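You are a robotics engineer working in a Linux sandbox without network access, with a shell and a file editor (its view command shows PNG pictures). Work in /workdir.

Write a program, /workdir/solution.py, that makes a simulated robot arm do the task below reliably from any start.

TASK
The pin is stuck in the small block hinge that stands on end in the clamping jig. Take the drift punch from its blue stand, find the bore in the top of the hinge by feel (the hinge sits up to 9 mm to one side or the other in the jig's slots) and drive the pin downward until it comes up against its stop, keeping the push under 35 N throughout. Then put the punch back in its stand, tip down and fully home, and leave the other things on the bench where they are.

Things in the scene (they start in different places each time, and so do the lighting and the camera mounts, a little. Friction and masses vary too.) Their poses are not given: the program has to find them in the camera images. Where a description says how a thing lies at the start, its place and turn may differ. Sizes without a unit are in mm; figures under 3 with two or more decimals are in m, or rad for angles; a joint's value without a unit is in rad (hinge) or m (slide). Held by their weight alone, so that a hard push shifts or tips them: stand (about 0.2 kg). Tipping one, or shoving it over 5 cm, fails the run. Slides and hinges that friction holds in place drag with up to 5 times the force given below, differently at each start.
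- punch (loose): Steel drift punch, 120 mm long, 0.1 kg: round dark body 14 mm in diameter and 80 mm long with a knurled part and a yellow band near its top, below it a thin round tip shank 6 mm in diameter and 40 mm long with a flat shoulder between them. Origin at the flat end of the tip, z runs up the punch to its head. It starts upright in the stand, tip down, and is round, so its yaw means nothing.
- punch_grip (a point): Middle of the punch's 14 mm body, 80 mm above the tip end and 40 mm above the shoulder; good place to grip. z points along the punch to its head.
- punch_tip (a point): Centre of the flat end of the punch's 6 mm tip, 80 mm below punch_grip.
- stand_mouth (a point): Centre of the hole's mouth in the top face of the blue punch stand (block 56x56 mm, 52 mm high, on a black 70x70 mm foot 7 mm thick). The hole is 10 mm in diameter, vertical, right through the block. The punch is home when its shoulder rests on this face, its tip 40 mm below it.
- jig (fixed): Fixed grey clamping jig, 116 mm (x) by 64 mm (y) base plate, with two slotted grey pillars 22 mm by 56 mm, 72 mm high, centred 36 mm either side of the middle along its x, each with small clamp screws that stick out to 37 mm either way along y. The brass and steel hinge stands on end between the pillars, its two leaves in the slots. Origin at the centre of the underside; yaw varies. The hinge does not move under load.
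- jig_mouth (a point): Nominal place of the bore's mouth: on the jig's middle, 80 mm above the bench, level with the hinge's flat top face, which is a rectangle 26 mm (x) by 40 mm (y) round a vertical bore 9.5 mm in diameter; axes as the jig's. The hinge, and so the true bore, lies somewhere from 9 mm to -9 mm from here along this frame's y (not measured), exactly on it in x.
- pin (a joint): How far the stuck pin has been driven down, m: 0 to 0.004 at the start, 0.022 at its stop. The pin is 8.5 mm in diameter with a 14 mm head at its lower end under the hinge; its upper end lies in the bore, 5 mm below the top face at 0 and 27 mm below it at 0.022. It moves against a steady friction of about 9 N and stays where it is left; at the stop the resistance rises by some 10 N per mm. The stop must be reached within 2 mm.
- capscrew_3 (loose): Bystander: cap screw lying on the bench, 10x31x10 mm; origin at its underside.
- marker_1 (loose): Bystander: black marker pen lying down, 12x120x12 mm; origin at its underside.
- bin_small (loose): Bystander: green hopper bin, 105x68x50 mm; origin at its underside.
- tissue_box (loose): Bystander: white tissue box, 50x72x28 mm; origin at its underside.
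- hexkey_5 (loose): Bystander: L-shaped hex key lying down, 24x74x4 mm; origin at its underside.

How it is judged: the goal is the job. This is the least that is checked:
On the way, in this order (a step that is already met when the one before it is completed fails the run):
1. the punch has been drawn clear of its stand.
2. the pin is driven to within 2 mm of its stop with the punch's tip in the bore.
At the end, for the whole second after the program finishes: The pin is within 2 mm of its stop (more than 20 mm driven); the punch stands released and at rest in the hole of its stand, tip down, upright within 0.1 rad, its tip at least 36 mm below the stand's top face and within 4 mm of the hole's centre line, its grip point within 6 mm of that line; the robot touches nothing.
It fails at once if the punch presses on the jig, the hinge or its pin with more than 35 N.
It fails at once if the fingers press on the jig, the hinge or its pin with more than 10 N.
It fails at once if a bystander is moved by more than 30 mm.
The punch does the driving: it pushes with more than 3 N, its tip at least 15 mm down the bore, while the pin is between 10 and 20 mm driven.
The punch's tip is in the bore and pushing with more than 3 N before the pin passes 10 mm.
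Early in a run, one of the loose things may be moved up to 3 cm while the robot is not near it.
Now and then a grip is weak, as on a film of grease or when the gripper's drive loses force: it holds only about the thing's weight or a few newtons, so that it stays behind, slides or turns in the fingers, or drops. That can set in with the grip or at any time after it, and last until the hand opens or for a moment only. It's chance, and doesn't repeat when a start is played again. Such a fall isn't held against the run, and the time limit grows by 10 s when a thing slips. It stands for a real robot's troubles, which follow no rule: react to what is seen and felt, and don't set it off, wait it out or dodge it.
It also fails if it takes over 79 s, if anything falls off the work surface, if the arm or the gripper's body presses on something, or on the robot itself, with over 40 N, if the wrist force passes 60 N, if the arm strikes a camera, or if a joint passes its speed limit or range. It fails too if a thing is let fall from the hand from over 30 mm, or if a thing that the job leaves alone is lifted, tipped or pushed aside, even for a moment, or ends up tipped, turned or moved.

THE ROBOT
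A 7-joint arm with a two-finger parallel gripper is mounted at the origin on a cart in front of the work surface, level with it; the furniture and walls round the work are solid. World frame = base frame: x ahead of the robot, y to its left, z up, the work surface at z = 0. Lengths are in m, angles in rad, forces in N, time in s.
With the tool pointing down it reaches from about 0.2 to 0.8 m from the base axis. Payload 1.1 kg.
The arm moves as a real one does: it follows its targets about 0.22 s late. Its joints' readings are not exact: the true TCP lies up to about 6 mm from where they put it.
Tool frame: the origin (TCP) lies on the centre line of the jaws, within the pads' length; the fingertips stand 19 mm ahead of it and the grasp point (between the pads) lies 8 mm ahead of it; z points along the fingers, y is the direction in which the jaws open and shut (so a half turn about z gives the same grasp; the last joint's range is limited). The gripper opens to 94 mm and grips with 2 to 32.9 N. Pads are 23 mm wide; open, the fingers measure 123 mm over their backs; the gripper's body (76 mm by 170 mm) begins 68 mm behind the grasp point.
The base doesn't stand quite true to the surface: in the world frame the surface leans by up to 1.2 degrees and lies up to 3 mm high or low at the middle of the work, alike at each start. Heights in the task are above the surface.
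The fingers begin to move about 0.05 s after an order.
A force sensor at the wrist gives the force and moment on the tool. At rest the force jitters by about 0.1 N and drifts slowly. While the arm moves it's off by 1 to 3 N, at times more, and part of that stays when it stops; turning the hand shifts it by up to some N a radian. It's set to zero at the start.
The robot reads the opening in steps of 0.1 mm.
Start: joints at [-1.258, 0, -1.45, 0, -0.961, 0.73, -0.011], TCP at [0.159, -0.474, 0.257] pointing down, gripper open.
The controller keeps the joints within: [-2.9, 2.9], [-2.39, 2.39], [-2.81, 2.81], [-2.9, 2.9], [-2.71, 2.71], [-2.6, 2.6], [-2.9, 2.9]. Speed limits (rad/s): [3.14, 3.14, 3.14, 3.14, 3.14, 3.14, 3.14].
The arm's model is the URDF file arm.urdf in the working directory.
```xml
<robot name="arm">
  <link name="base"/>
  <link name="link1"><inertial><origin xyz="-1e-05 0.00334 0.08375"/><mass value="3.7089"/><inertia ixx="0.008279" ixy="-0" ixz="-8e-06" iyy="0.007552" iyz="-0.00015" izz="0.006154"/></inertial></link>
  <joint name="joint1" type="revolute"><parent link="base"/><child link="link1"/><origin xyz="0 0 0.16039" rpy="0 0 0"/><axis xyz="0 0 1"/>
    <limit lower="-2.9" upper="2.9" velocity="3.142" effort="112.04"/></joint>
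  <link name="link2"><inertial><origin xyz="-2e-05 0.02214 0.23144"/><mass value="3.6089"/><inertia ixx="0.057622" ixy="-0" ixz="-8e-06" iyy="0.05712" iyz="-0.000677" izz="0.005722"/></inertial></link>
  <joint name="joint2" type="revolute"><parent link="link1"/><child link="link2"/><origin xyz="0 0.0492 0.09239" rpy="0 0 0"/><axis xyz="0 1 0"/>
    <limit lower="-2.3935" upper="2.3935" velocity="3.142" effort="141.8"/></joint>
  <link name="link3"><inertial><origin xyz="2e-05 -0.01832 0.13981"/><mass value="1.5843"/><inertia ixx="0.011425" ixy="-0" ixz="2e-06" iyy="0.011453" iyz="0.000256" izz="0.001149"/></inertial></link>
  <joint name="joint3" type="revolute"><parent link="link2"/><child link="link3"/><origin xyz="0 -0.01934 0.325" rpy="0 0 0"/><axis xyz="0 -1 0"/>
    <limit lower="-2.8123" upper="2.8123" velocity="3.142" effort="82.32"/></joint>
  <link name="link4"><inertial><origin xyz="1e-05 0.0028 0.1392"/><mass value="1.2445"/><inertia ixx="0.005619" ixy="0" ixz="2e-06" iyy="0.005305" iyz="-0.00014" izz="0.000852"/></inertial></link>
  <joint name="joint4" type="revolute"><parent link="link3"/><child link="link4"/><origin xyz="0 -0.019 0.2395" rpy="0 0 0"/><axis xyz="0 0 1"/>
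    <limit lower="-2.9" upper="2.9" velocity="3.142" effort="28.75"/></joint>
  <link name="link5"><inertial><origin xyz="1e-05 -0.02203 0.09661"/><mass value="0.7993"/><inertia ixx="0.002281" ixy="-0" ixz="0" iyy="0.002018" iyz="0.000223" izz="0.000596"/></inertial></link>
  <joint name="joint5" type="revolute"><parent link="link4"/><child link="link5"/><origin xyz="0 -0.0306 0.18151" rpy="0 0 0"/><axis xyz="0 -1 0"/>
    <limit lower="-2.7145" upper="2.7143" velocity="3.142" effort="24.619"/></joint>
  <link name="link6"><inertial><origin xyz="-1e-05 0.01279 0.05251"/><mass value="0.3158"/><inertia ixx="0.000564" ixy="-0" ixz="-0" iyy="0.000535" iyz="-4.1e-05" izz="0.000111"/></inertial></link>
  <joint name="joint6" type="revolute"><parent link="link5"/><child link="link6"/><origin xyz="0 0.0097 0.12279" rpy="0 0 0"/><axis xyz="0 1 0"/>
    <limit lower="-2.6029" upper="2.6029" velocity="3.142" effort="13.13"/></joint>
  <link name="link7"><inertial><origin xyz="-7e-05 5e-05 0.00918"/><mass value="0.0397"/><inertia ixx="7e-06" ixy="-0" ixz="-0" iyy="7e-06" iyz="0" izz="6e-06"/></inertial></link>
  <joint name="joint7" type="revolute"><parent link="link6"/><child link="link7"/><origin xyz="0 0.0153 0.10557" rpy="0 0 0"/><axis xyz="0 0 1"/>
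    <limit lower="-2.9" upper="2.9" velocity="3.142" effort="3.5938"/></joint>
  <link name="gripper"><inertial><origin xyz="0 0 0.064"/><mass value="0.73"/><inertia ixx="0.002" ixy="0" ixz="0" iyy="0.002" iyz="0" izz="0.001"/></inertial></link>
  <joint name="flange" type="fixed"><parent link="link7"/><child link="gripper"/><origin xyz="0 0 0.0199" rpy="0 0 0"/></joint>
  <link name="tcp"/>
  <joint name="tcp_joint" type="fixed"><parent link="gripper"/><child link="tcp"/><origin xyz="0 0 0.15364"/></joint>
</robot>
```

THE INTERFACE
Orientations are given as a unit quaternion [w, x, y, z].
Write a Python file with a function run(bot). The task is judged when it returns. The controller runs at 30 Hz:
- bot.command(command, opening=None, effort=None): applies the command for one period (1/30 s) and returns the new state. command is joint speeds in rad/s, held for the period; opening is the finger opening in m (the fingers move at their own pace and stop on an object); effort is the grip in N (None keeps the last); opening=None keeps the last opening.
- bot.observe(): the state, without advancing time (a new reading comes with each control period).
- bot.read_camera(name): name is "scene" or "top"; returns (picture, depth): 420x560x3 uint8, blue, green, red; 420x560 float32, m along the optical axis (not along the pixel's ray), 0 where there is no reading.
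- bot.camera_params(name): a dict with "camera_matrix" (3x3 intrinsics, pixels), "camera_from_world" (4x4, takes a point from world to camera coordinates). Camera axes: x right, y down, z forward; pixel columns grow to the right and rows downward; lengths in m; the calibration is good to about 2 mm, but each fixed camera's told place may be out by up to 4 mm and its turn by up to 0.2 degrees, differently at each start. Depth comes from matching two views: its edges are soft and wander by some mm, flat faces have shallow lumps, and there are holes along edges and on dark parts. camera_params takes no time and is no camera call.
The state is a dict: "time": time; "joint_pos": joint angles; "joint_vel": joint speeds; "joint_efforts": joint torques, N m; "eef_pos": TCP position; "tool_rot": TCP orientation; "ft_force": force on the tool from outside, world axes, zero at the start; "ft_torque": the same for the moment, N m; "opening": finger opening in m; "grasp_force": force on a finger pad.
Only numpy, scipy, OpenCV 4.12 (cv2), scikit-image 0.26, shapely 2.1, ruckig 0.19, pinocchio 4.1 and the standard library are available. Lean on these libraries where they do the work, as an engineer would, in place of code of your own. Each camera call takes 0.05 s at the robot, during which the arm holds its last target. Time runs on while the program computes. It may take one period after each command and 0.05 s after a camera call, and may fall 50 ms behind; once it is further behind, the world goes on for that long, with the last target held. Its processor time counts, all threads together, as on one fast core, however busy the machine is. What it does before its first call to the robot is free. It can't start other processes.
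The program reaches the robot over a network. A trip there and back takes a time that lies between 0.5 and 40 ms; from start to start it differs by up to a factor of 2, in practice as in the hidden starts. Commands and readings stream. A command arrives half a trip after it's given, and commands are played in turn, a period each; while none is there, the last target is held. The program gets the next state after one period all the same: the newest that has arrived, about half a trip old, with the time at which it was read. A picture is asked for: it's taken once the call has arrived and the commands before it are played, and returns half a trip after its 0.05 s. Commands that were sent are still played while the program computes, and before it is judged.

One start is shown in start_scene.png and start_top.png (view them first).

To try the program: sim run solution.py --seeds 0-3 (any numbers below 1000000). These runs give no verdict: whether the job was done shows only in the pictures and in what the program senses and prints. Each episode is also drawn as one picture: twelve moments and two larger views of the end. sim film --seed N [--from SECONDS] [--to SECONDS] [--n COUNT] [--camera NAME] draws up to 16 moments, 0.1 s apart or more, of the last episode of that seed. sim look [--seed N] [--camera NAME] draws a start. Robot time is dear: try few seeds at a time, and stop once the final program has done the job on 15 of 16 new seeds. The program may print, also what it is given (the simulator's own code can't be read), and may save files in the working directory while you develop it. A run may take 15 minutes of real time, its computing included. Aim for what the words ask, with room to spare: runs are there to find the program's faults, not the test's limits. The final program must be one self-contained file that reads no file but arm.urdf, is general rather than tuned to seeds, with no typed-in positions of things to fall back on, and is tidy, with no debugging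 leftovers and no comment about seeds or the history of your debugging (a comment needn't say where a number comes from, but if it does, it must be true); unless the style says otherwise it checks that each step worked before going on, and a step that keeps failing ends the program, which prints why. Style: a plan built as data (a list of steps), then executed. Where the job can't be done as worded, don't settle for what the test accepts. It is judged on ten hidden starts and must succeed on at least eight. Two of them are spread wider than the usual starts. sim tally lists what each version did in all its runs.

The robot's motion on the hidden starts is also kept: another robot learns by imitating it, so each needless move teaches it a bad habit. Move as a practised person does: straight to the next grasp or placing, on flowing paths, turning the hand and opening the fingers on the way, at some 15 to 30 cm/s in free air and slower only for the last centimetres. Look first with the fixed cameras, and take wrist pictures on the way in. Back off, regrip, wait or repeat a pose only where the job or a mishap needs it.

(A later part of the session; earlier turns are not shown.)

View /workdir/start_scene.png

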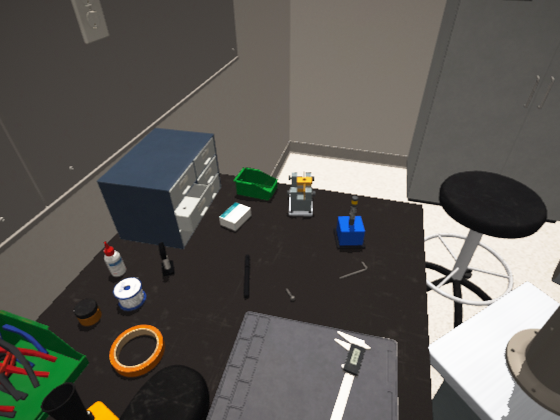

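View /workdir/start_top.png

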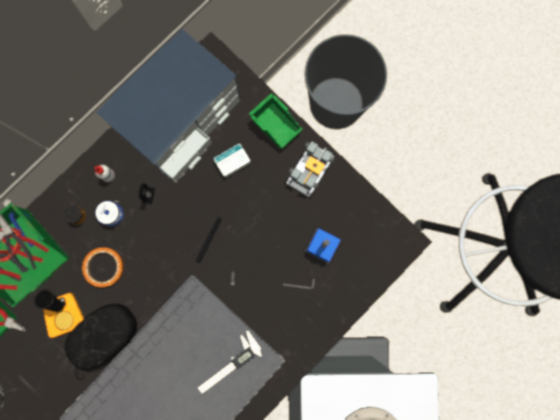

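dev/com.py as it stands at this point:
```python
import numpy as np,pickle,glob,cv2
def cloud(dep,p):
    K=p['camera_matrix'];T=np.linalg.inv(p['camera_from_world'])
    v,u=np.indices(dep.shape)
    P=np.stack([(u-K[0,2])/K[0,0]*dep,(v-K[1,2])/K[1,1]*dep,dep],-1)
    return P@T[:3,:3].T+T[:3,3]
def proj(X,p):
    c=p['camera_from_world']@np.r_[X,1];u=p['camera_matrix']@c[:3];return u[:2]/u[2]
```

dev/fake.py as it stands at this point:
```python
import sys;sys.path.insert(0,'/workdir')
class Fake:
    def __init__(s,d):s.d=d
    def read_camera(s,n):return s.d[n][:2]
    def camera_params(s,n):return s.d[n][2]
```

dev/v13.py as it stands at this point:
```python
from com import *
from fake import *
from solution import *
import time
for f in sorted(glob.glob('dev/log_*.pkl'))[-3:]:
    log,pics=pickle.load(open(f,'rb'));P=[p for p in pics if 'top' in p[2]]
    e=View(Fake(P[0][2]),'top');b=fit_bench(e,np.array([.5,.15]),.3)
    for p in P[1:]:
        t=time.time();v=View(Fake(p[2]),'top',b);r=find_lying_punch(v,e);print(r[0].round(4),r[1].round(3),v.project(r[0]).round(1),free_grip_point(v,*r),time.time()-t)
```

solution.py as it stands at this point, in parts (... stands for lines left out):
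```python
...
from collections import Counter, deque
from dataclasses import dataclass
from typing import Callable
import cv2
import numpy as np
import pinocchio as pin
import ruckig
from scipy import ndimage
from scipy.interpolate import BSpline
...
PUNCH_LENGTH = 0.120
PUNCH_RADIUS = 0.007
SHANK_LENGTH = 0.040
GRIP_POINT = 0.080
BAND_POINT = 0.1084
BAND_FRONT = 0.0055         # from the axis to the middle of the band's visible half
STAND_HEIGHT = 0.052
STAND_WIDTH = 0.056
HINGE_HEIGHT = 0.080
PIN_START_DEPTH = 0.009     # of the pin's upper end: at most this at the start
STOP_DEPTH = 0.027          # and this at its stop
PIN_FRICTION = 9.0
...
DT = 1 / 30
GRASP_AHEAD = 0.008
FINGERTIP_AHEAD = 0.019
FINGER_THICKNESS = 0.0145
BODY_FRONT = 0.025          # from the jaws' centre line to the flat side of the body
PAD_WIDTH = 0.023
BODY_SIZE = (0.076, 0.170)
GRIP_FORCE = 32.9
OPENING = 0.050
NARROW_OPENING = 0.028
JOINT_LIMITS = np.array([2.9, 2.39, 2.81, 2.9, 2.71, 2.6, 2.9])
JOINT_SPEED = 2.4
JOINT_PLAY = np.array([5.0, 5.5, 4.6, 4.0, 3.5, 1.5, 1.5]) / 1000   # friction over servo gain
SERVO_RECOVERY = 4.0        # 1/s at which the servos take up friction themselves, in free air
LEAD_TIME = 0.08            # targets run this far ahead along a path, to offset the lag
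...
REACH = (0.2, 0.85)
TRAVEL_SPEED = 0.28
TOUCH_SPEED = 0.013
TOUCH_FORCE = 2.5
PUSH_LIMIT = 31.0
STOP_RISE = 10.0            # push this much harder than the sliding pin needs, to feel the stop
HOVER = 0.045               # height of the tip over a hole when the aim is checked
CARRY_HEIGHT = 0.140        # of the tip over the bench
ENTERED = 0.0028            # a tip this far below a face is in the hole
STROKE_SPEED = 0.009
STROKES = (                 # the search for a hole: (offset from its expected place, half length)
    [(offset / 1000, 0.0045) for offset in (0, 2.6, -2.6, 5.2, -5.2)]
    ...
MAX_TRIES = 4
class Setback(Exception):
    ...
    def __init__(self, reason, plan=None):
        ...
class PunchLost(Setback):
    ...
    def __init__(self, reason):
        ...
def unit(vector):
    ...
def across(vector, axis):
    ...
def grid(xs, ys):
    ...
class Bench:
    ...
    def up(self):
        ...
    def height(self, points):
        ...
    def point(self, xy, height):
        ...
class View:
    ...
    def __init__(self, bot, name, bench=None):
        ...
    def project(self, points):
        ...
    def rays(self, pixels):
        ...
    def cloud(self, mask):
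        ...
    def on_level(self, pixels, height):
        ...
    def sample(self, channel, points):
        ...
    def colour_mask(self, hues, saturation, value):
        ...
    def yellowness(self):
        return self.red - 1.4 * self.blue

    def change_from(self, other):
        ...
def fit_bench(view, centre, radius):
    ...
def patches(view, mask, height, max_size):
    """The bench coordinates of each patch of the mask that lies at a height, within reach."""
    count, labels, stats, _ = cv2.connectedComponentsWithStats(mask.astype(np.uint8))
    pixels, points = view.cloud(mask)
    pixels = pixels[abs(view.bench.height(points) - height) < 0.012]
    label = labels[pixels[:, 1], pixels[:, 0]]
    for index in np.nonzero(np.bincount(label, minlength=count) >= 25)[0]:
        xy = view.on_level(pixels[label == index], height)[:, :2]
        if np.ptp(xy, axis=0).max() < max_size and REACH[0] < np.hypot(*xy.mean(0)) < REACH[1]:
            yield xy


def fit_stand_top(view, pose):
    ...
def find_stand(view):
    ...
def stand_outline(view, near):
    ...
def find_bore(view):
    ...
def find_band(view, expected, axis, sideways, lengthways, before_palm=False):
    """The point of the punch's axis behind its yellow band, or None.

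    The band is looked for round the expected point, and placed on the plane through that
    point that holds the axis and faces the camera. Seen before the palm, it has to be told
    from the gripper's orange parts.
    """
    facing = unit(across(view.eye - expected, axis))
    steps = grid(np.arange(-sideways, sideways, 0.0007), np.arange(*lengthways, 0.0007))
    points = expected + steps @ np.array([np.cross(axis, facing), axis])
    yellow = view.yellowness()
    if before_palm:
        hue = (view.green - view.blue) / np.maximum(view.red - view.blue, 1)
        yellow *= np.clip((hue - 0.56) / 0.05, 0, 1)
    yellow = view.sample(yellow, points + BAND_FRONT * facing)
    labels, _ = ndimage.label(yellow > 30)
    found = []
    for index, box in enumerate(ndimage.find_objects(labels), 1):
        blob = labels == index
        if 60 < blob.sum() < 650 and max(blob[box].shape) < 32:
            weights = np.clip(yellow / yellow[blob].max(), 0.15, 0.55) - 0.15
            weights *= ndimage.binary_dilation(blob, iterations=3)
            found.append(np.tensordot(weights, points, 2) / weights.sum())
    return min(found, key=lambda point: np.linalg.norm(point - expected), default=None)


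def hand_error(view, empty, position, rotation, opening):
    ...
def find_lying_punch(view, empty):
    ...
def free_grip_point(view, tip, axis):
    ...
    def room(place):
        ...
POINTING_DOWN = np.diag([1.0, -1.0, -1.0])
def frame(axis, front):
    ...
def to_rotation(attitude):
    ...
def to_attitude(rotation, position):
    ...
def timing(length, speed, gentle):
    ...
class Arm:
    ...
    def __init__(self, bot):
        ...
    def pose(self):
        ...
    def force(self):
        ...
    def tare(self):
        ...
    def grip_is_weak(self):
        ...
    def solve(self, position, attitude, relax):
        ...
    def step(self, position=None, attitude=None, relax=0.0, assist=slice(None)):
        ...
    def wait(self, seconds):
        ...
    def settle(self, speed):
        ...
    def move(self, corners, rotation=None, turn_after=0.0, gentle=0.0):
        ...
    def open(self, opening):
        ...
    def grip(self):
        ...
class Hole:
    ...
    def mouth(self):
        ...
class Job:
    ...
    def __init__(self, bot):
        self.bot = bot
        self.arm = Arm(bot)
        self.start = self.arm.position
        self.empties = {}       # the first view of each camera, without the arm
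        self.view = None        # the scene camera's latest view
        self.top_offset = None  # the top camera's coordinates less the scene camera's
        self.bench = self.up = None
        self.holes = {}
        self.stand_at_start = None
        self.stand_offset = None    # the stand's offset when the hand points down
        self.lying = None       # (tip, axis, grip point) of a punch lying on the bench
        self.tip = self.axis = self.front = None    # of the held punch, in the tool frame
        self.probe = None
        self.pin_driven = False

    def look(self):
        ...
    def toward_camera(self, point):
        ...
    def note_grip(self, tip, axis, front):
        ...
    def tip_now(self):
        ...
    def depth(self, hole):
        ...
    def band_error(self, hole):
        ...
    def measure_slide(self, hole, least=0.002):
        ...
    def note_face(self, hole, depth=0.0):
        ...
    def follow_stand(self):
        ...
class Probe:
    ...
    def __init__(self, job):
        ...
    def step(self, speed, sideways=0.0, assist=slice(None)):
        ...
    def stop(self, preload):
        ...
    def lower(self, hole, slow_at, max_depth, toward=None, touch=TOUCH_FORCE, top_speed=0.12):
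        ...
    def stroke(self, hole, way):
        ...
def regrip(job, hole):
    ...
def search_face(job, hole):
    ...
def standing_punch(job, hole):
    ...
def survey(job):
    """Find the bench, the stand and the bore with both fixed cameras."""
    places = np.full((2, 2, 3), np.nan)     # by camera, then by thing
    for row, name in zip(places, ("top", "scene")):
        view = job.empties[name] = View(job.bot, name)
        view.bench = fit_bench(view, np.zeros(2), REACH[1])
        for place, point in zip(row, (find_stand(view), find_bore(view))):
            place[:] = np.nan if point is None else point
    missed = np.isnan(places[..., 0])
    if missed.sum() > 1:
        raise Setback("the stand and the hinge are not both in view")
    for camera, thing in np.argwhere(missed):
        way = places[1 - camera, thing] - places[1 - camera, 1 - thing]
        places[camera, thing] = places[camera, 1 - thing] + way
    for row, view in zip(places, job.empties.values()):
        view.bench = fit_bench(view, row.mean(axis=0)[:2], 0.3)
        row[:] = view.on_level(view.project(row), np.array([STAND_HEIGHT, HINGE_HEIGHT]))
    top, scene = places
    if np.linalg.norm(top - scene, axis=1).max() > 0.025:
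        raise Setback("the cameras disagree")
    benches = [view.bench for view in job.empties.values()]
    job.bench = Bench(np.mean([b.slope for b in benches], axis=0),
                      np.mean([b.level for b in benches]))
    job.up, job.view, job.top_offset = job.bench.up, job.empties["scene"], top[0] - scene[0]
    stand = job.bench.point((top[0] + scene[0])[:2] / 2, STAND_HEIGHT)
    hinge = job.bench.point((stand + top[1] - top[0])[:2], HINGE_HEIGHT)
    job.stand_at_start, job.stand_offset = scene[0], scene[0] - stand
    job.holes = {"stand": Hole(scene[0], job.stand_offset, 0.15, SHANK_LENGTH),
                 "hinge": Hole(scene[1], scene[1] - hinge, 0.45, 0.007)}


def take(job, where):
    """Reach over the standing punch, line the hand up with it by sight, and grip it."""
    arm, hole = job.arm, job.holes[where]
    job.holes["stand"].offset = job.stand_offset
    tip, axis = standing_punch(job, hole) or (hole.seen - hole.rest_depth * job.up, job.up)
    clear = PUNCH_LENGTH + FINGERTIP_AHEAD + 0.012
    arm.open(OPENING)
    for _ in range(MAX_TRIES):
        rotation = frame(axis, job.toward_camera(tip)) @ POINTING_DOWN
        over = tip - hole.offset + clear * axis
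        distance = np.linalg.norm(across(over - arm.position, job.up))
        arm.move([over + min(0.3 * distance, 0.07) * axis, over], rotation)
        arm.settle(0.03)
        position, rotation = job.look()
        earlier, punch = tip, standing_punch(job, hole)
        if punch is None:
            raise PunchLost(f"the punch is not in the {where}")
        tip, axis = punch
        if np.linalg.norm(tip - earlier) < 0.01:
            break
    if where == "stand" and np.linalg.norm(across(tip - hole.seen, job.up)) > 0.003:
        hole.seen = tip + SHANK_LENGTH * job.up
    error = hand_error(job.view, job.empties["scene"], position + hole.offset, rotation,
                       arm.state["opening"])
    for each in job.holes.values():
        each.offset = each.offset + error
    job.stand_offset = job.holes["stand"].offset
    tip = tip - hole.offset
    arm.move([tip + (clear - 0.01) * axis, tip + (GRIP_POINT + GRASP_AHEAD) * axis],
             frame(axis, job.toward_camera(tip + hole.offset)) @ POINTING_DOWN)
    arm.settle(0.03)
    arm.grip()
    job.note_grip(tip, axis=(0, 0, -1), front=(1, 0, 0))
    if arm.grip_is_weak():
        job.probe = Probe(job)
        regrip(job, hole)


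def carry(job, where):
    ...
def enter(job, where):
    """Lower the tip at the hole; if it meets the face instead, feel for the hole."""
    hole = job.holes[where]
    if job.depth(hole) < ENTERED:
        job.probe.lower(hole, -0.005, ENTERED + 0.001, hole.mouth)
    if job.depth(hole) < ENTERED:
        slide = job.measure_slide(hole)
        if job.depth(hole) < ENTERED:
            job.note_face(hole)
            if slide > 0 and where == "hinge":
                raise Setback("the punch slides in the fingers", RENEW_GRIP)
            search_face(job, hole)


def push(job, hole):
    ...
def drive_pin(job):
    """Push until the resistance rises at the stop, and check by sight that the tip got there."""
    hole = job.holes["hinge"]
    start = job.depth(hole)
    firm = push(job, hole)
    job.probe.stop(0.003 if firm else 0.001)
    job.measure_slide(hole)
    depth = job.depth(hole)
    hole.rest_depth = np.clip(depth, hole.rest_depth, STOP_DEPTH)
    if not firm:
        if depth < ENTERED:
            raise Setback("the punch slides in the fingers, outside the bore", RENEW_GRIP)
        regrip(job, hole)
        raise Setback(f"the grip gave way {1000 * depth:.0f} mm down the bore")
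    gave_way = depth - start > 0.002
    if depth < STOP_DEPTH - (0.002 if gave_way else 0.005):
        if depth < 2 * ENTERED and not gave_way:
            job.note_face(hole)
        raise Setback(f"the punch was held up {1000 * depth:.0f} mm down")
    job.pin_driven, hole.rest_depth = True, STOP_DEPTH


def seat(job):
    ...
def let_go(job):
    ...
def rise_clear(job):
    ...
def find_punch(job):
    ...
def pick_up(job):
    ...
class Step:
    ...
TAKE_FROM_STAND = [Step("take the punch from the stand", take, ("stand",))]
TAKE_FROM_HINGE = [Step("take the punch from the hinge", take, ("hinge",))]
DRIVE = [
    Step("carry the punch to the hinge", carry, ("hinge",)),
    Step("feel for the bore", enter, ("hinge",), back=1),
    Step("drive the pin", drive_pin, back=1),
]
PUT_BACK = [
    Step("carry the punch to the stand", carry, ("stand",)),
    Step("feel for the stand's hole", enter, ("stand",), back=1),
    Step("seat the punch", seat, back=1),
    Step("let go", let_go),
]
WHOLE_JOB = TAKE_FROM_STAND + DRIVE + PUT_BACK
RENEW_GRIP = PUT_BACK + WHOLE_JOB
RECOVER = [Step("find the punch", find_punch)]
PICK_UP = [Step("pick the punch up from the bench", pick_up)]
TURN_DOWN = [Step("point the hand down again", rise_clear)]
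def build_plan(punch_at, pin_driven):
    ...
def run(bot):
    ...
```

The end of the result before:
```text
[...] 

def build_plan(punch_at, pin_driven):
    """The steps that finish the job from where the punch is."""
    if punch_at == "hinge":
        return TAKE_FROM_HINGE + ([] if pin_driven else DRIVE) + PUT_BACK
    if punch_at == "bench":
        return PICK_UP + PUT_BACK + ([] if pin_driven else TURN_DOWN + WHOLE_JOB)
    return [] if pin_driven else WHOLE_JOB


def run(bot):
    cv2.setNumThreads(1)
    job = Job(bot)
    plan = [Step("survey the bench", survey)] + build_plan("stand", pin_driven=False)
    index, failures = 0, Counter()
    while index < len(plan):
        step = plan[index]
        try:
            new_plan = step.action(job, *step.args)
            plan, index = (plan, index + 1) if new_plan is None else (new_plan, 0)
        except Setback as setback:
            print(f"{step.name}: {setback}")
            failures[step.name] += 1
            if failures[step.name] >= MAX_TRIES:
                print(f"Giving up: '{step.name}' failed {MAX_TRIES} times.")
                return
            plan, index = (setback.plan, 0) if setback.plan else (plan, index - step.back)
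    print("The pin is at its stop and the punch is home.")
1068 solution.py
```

```bash
cd /workdir; cat dev/edlib.py > dev/ed6.py; cat >> dev/ed6.py <<'E'
between('''    if job.depth(hole) < ENTERED:
        job.probe.lower(hole, -0.005''',"def push(",'''    for _ in range(MAX_TRIES):
        if job.depth(hole) < ENTERED:
            job.probe.lower(hole, -0.005, ENTERED + 0.001, hole.mouth)
        slide = job.measure_slide(hole) if job.depth(hole) < ENTERED else 0.0
        if job.depth(hole) >= ENTERED:
            return
        job.arm.wait(2 * DT)
        if slide > 0 or job.arm.force() @ job.up > TOUCH_FORCE:     # a touch, not a passing jolt
            job.note_face(hole)
            if slide > 0 and where == "hinge":
                raise Setback("the punch slides in the fingers", RENEW_GRIP)
            search_face(job, hole)
            return
    raise Setback("neither the hole nor its face was felt")


''')
rep('''    places = np.full((2, 2, 3), np.nan)     # by camera, then by thing
    for row, name in zip(places, ("top", "scene")):
        view = job.empties[name] = View(job.bot, name)
''','''    job.empties = {name: View(job.bot, name) for name in ("top", "scene")}
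    places = np.full((2, 2, 3), np.nan)     # by camera, then by thing
    for row, view in zip(places, job.empties.values()):
''')
rep('''    if np.linalg.norm(top - scene, axis=1).max() > 0.025:
''','''    apart = top - scene
    if np.linalg.norm(apart[0]) > 0.025 or np.linalg.norm(apart[1] - apart[0]) > 0.012:
''')
rep('job.empties["scene"], top[0] - scene[0]','job.empties["scene"], apart[0]')
rep('''    job.pin_driven, hole.rest_depth = True, STOP_DEPTH
''','''    job.pin_driven, hole.rest_depth = True, STOP_DEPTH
    print(f"The stop was felt with the tip {1000 * depth:.1f} mm down the bore.")
''')
between("        self.empties = {} ","        self.probe = None",'''        self.empties = {}           # the first view of each camera, without the arm
        self.view = None            # the scene camera's latest view
        self.top_offset = None      # the top camera's coordinates less the scene camera's
        self.bench = self.up = None
        self.holes = {}
        self.stand_at_start = None
        self.stand_offset = None    # the stand's offset when the hand points down
        self.lying = None           # (tip, axis, grip point) of a punch lying on the bench
        self.tip = self.axis = None     # of the held punch, in the tool frame
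        self.front = None           # the side of the tool that shows the punch to the camera
''')
rep("    count, labels, stats, _ = cv2.connectedComponentsWithStats(mask.astype(np.uint8))","    count, labels = cv2.connectedComponents(mask.astype(np.uint8))")
open('solution.py','w').write(s)
E
python dev/ed6.py; grep -E '^(def|class) ' solution.py | sort | uniq -d; wc solution.py
cat > dev/v16.py <<'E'
from com import *
from fake import *
import solution as S
from solution import *
np.set_printoptions(suppress=True,precision=1)
sizes=[];lab=ndimage.binary_dilation
def bd(b,**k): sizes.append(b.sum());return lab(b,**k)
ndimage.binary_dilation=bd
class J: pass
rng=np.random.default_rng(0);seen=[];bad=0;n=0;dev=[]
for f in sorted(glob.glob('dev/log_*.pkl')):
    log,pics=pickle.load(open(f,'rb'));d={**pics[0][2],**pics[1][2]};key=d['top'][2]['camera_from_world'][0,3]
    if key in seen:continue
    seen.append(key);ref=None
    for g in([1,1,1],[.6]*3,[1.3]*3,[.85,1,1.12],[1.15,1,.88],[.6,.7,.78],[1.3,1.2,1.1]):
        e={k:(np.clip(v[0]*np.array(g),0,255).astype('u1'),*v[1:]) for k,v in d.items()}
        j=J();j.bot=Fake(e);n+=1
        try:
            survey(j);p=standing_punch(j,j.holes['stand']);r=np.r_[j.holes['hinge'].mouth-j.holes['stand'].mouth,j.holes['hinge'].seen,p[0]]
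            miss=[k+w.__name__ for k,v in j.empties.items() for w in(find_stand,find_bore) if w(v) is None]
            if ref is None:ref=r;print('band-stand',across(p[0]-j.holes['stand'].seen,j.up)[:2]*1e3,j.holes['stand'].mouth[:2]*1e3,j.holes['hinge'].mouth[:2]*1e3)
            dev.append(abs(r-ref).max()*1e3)
            if miss or dev[-1]>1:print('   ',g,miss,(r-ref)*1e3)
        except Exception as x: bad+=1;print('   FAIL',g,repr(x))
    b=fit_bench(View(Fake(d),'scene'),np.array([.5,.15]),.3)
    for tag,s,dd,_ in pics:
        if tag in('carryh','drive_pin','seat'): find_band(View(Fake(dd),'scene',b),s['eef_pos']+[0,0,.02],b.up,.022,(-.03,.03))
print(n,bad,np.percentile(dev,[50,95,100]),np.percentile(sizes,[0,5,50,95,100]))
E
python dev/v16.py
```

```text
 1076  5852 48027 solution.py
band-stand [-0.7 -0.1] [427.2 -20.4] [621.8 300.5]
    [0.85, 1, 1.12] [] [  0.3  -0.8  -0.   -0.1   0.1  -0.   31.1 -28.1  -0.4]
    [0.6, 0.7, 0.78] [] [ 0.4 -1.3 -0.  -0.   0.   0.   0.2  0.1  0. ]
band-stand [-0.3  0.5] [433.9 -19.8] [603.7 309.4]
    [0.6, 0.7, 0.78] [] [ 0.8 -2.5 -0.  -0.   0.   0.   0.1  0.   0. ]
band-stand [ 0.3 -0.5] [509.6  36. ] [540.7 263.1]
    [0.85, 1, 1.12] [] [ 1.4 -0.5 -0.  -0.1  0.  -0.   0.1 -0.1 -0. ]
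    [0.6, 0.7, 0.78] [] [ 1.2 -0.5  0.  -0.   0.   0.   0.  -0.1  0. ]
band-stand [-0.  -0.1] [477.2 -39. ] [550.3 242.7]
    [1.15, 1, 0.88] ['scenefind_stand'] [ 0.1 -0.4 -0.   0.  -0.   0.   0.  -0.   0. ]
band-stand [ 0.5 -0.2] [449.   25.8] [490.3 297.4]
    [0.6, 0.7, 0.78] [] [ 0.1 -1.1  0.  -0.   0.   0.   0.  -0.1  0. ]
band-stand [ 0.3 -0.1] [460.9   1.8] [442.1 197.1]
band-stand [ 0.1 -0.3] [431.4 108.5] [521.1 237.2]
band-stand [-0.4  0.3] [498.9  73.7] [464.4 203.4]
    [0.6, 0.6, 0.6] [] [ 1.3 -1.3 -0.  -0.   0.   0.   0.   0.   0. ]
    [0.85, 1, 1.12] [] [ 1.4 -1.4 -0.   0.   0.  -0.   0.  -0.1 -0. ]
    [0.6, 0.7, 0.78] [] [ 1.  -1.3 -0.  -0.   0.   0.   0.1 -0.   0. ]
band-stand [-0.2 -0.4] [436.2  74.2] [552.9 292.3]
band-stand [0.  0.1] [510.7  85.9] [565.1 250.9]
   FAIL [0.85, 1, 1.12] TypeError("'NoneType' object is not subscriptable")
    [0.6, 0.7, 0.78] [] [ 0.5 -1.1  0.   0.2 -0.1 -0.2  0.4 -0.5 -0.2]
band-stand [ 0.7 -0. ] [451.4  73.7] [486.  195.3]
band-stand [0.1 0.5] [552.5  69.7] [504.4 286.8]
84 1 [ 0.4  1.3 31.1] [ 69.  158.5 316.5 429.3 535. ]
```

```bash
cd /workdir; sed -i 's/return self.red - 1.4 \* self.blue/return self.red - 1.7 * self.blue/; s/ndimage.label(yellow > 30)/ndimage.label(yellow > max(20, 0.25 * yellow.max()))/' solution.py; python dev/v16.py | grep -v '0.6, 0.7'; cat > dev/v17.py <<'E'
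from com import *
from fake import *
from solution import *
np.set_printoptions(suppress=True,precision=1)
n=0
for f in sorted(glob.glob('dev/log_*.pkl')):
    log,pics=pickle.load(open(f,'rb'));d={**pics[0][2],**pics[1][2]};b=fit_bench(View(Fake(d),'scene'),np.array([.5,.15]),.3);r=[]
    for tag,s,dd,_ in pics[2:]:
        if tag in('carryh','drive_pin','seat','carrys','enters'):
            side=abs(pin.Quaternion(*s['tool_rot']).matrix()[2,2])<.5;X=s['eef_pos']+[0,0,.03 if side else .02];v=View(Fake(dd),'scene',b)
            p=find_band(v,X,b.up,.03,(-.062,.042),side);r.append('None' if p is None else ('S' if side else '')+'%.0f'%((p-X)[2]*1e3))
        if 'top' in dd: r.append('L' if find_lying_punch(View(Fake(dd),'top',b),View(Fake(d),'top',b)) else 'noL')
    print(*r)
E
python dev/v17.py
```

```text
band-stand [-0.7 -0. ] [427.2 -20.4] [621.8 300.5]
band-stand [-0.3  0.5] [433.9 -19.8] [603.7 309.4]
band-stand [ 0.3 -0.4] [509.6  36. ] [540.7 263.1]
    [0.85, 1, 1.12] [] [ 1.4 -0.5 -0.  -0.1  0.  -0.  -0.  -0.  -0. ]
band-stand [ 0.  -0.1] [477.2 -39. ] [550.3 242.7]
    [1.15, 1, 0.88] ['scenefind_stand'] [ 0.1 -0.4 -0.   0.  -0.   0.  -0.  -0.   0. ]
band-stand [ 0.4 -0.2] [449.   25.8] [490.3 297.4]
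band-stand [ 0.2 -0.1] [460.9   1.8] [442.1 197.1]
band-stand [-0.  -0.2] [431.4 108.5] [521.1 237.2]
band-stand [-0.4  0.4] [498.9  73.7] [464.4 203.4]
    [0.6, 0.6, 0.6] [] [ 1.3 -1.3 -0.  -0.   0.   0.  -0.   0.   0. ]
    [0.85, 1, 1.12] [] [ 1.4 -1.4 -0.   0.   0.  -0.   0.  -0.1 -0. ]
band-stand [-0.2 -0.3] [436.2  74.2] [552.9 292.3]
band-stand [-0.   0.3] [510.7  85.9] [565.1 250.9]
    [0.85, 1, 1.12] [] [ 0.4 -1.  -0.   0.1 -0.   0.   0.1 -0.2  0. ]
band-stand [0.7 0. ] [451.4  73.7] [486.  195.3]
band-stand [0.  0.5] [552.5  69.7] [504.4 286.8]
84 0 [0.4 1.3 2.5] [144.  186.8 265.  339.1 377. ]
-1 0 -1 -1
-3 -3 -4 -4 -4
-0 0 -0 0
3 3 4 4 4
2 10 L L L L
L L L L
L L L L
L L
L L S-1 S-2 S-3 3 3 2 3
L L S-2 S-3 S-4 2 2 1 2
L L S2 S0 5 6 5 5
-2 -2 -4 -5 -5
0 1 1 6
-0 3 5 6 0 0 1 1
-7 -6 -6 -6
```

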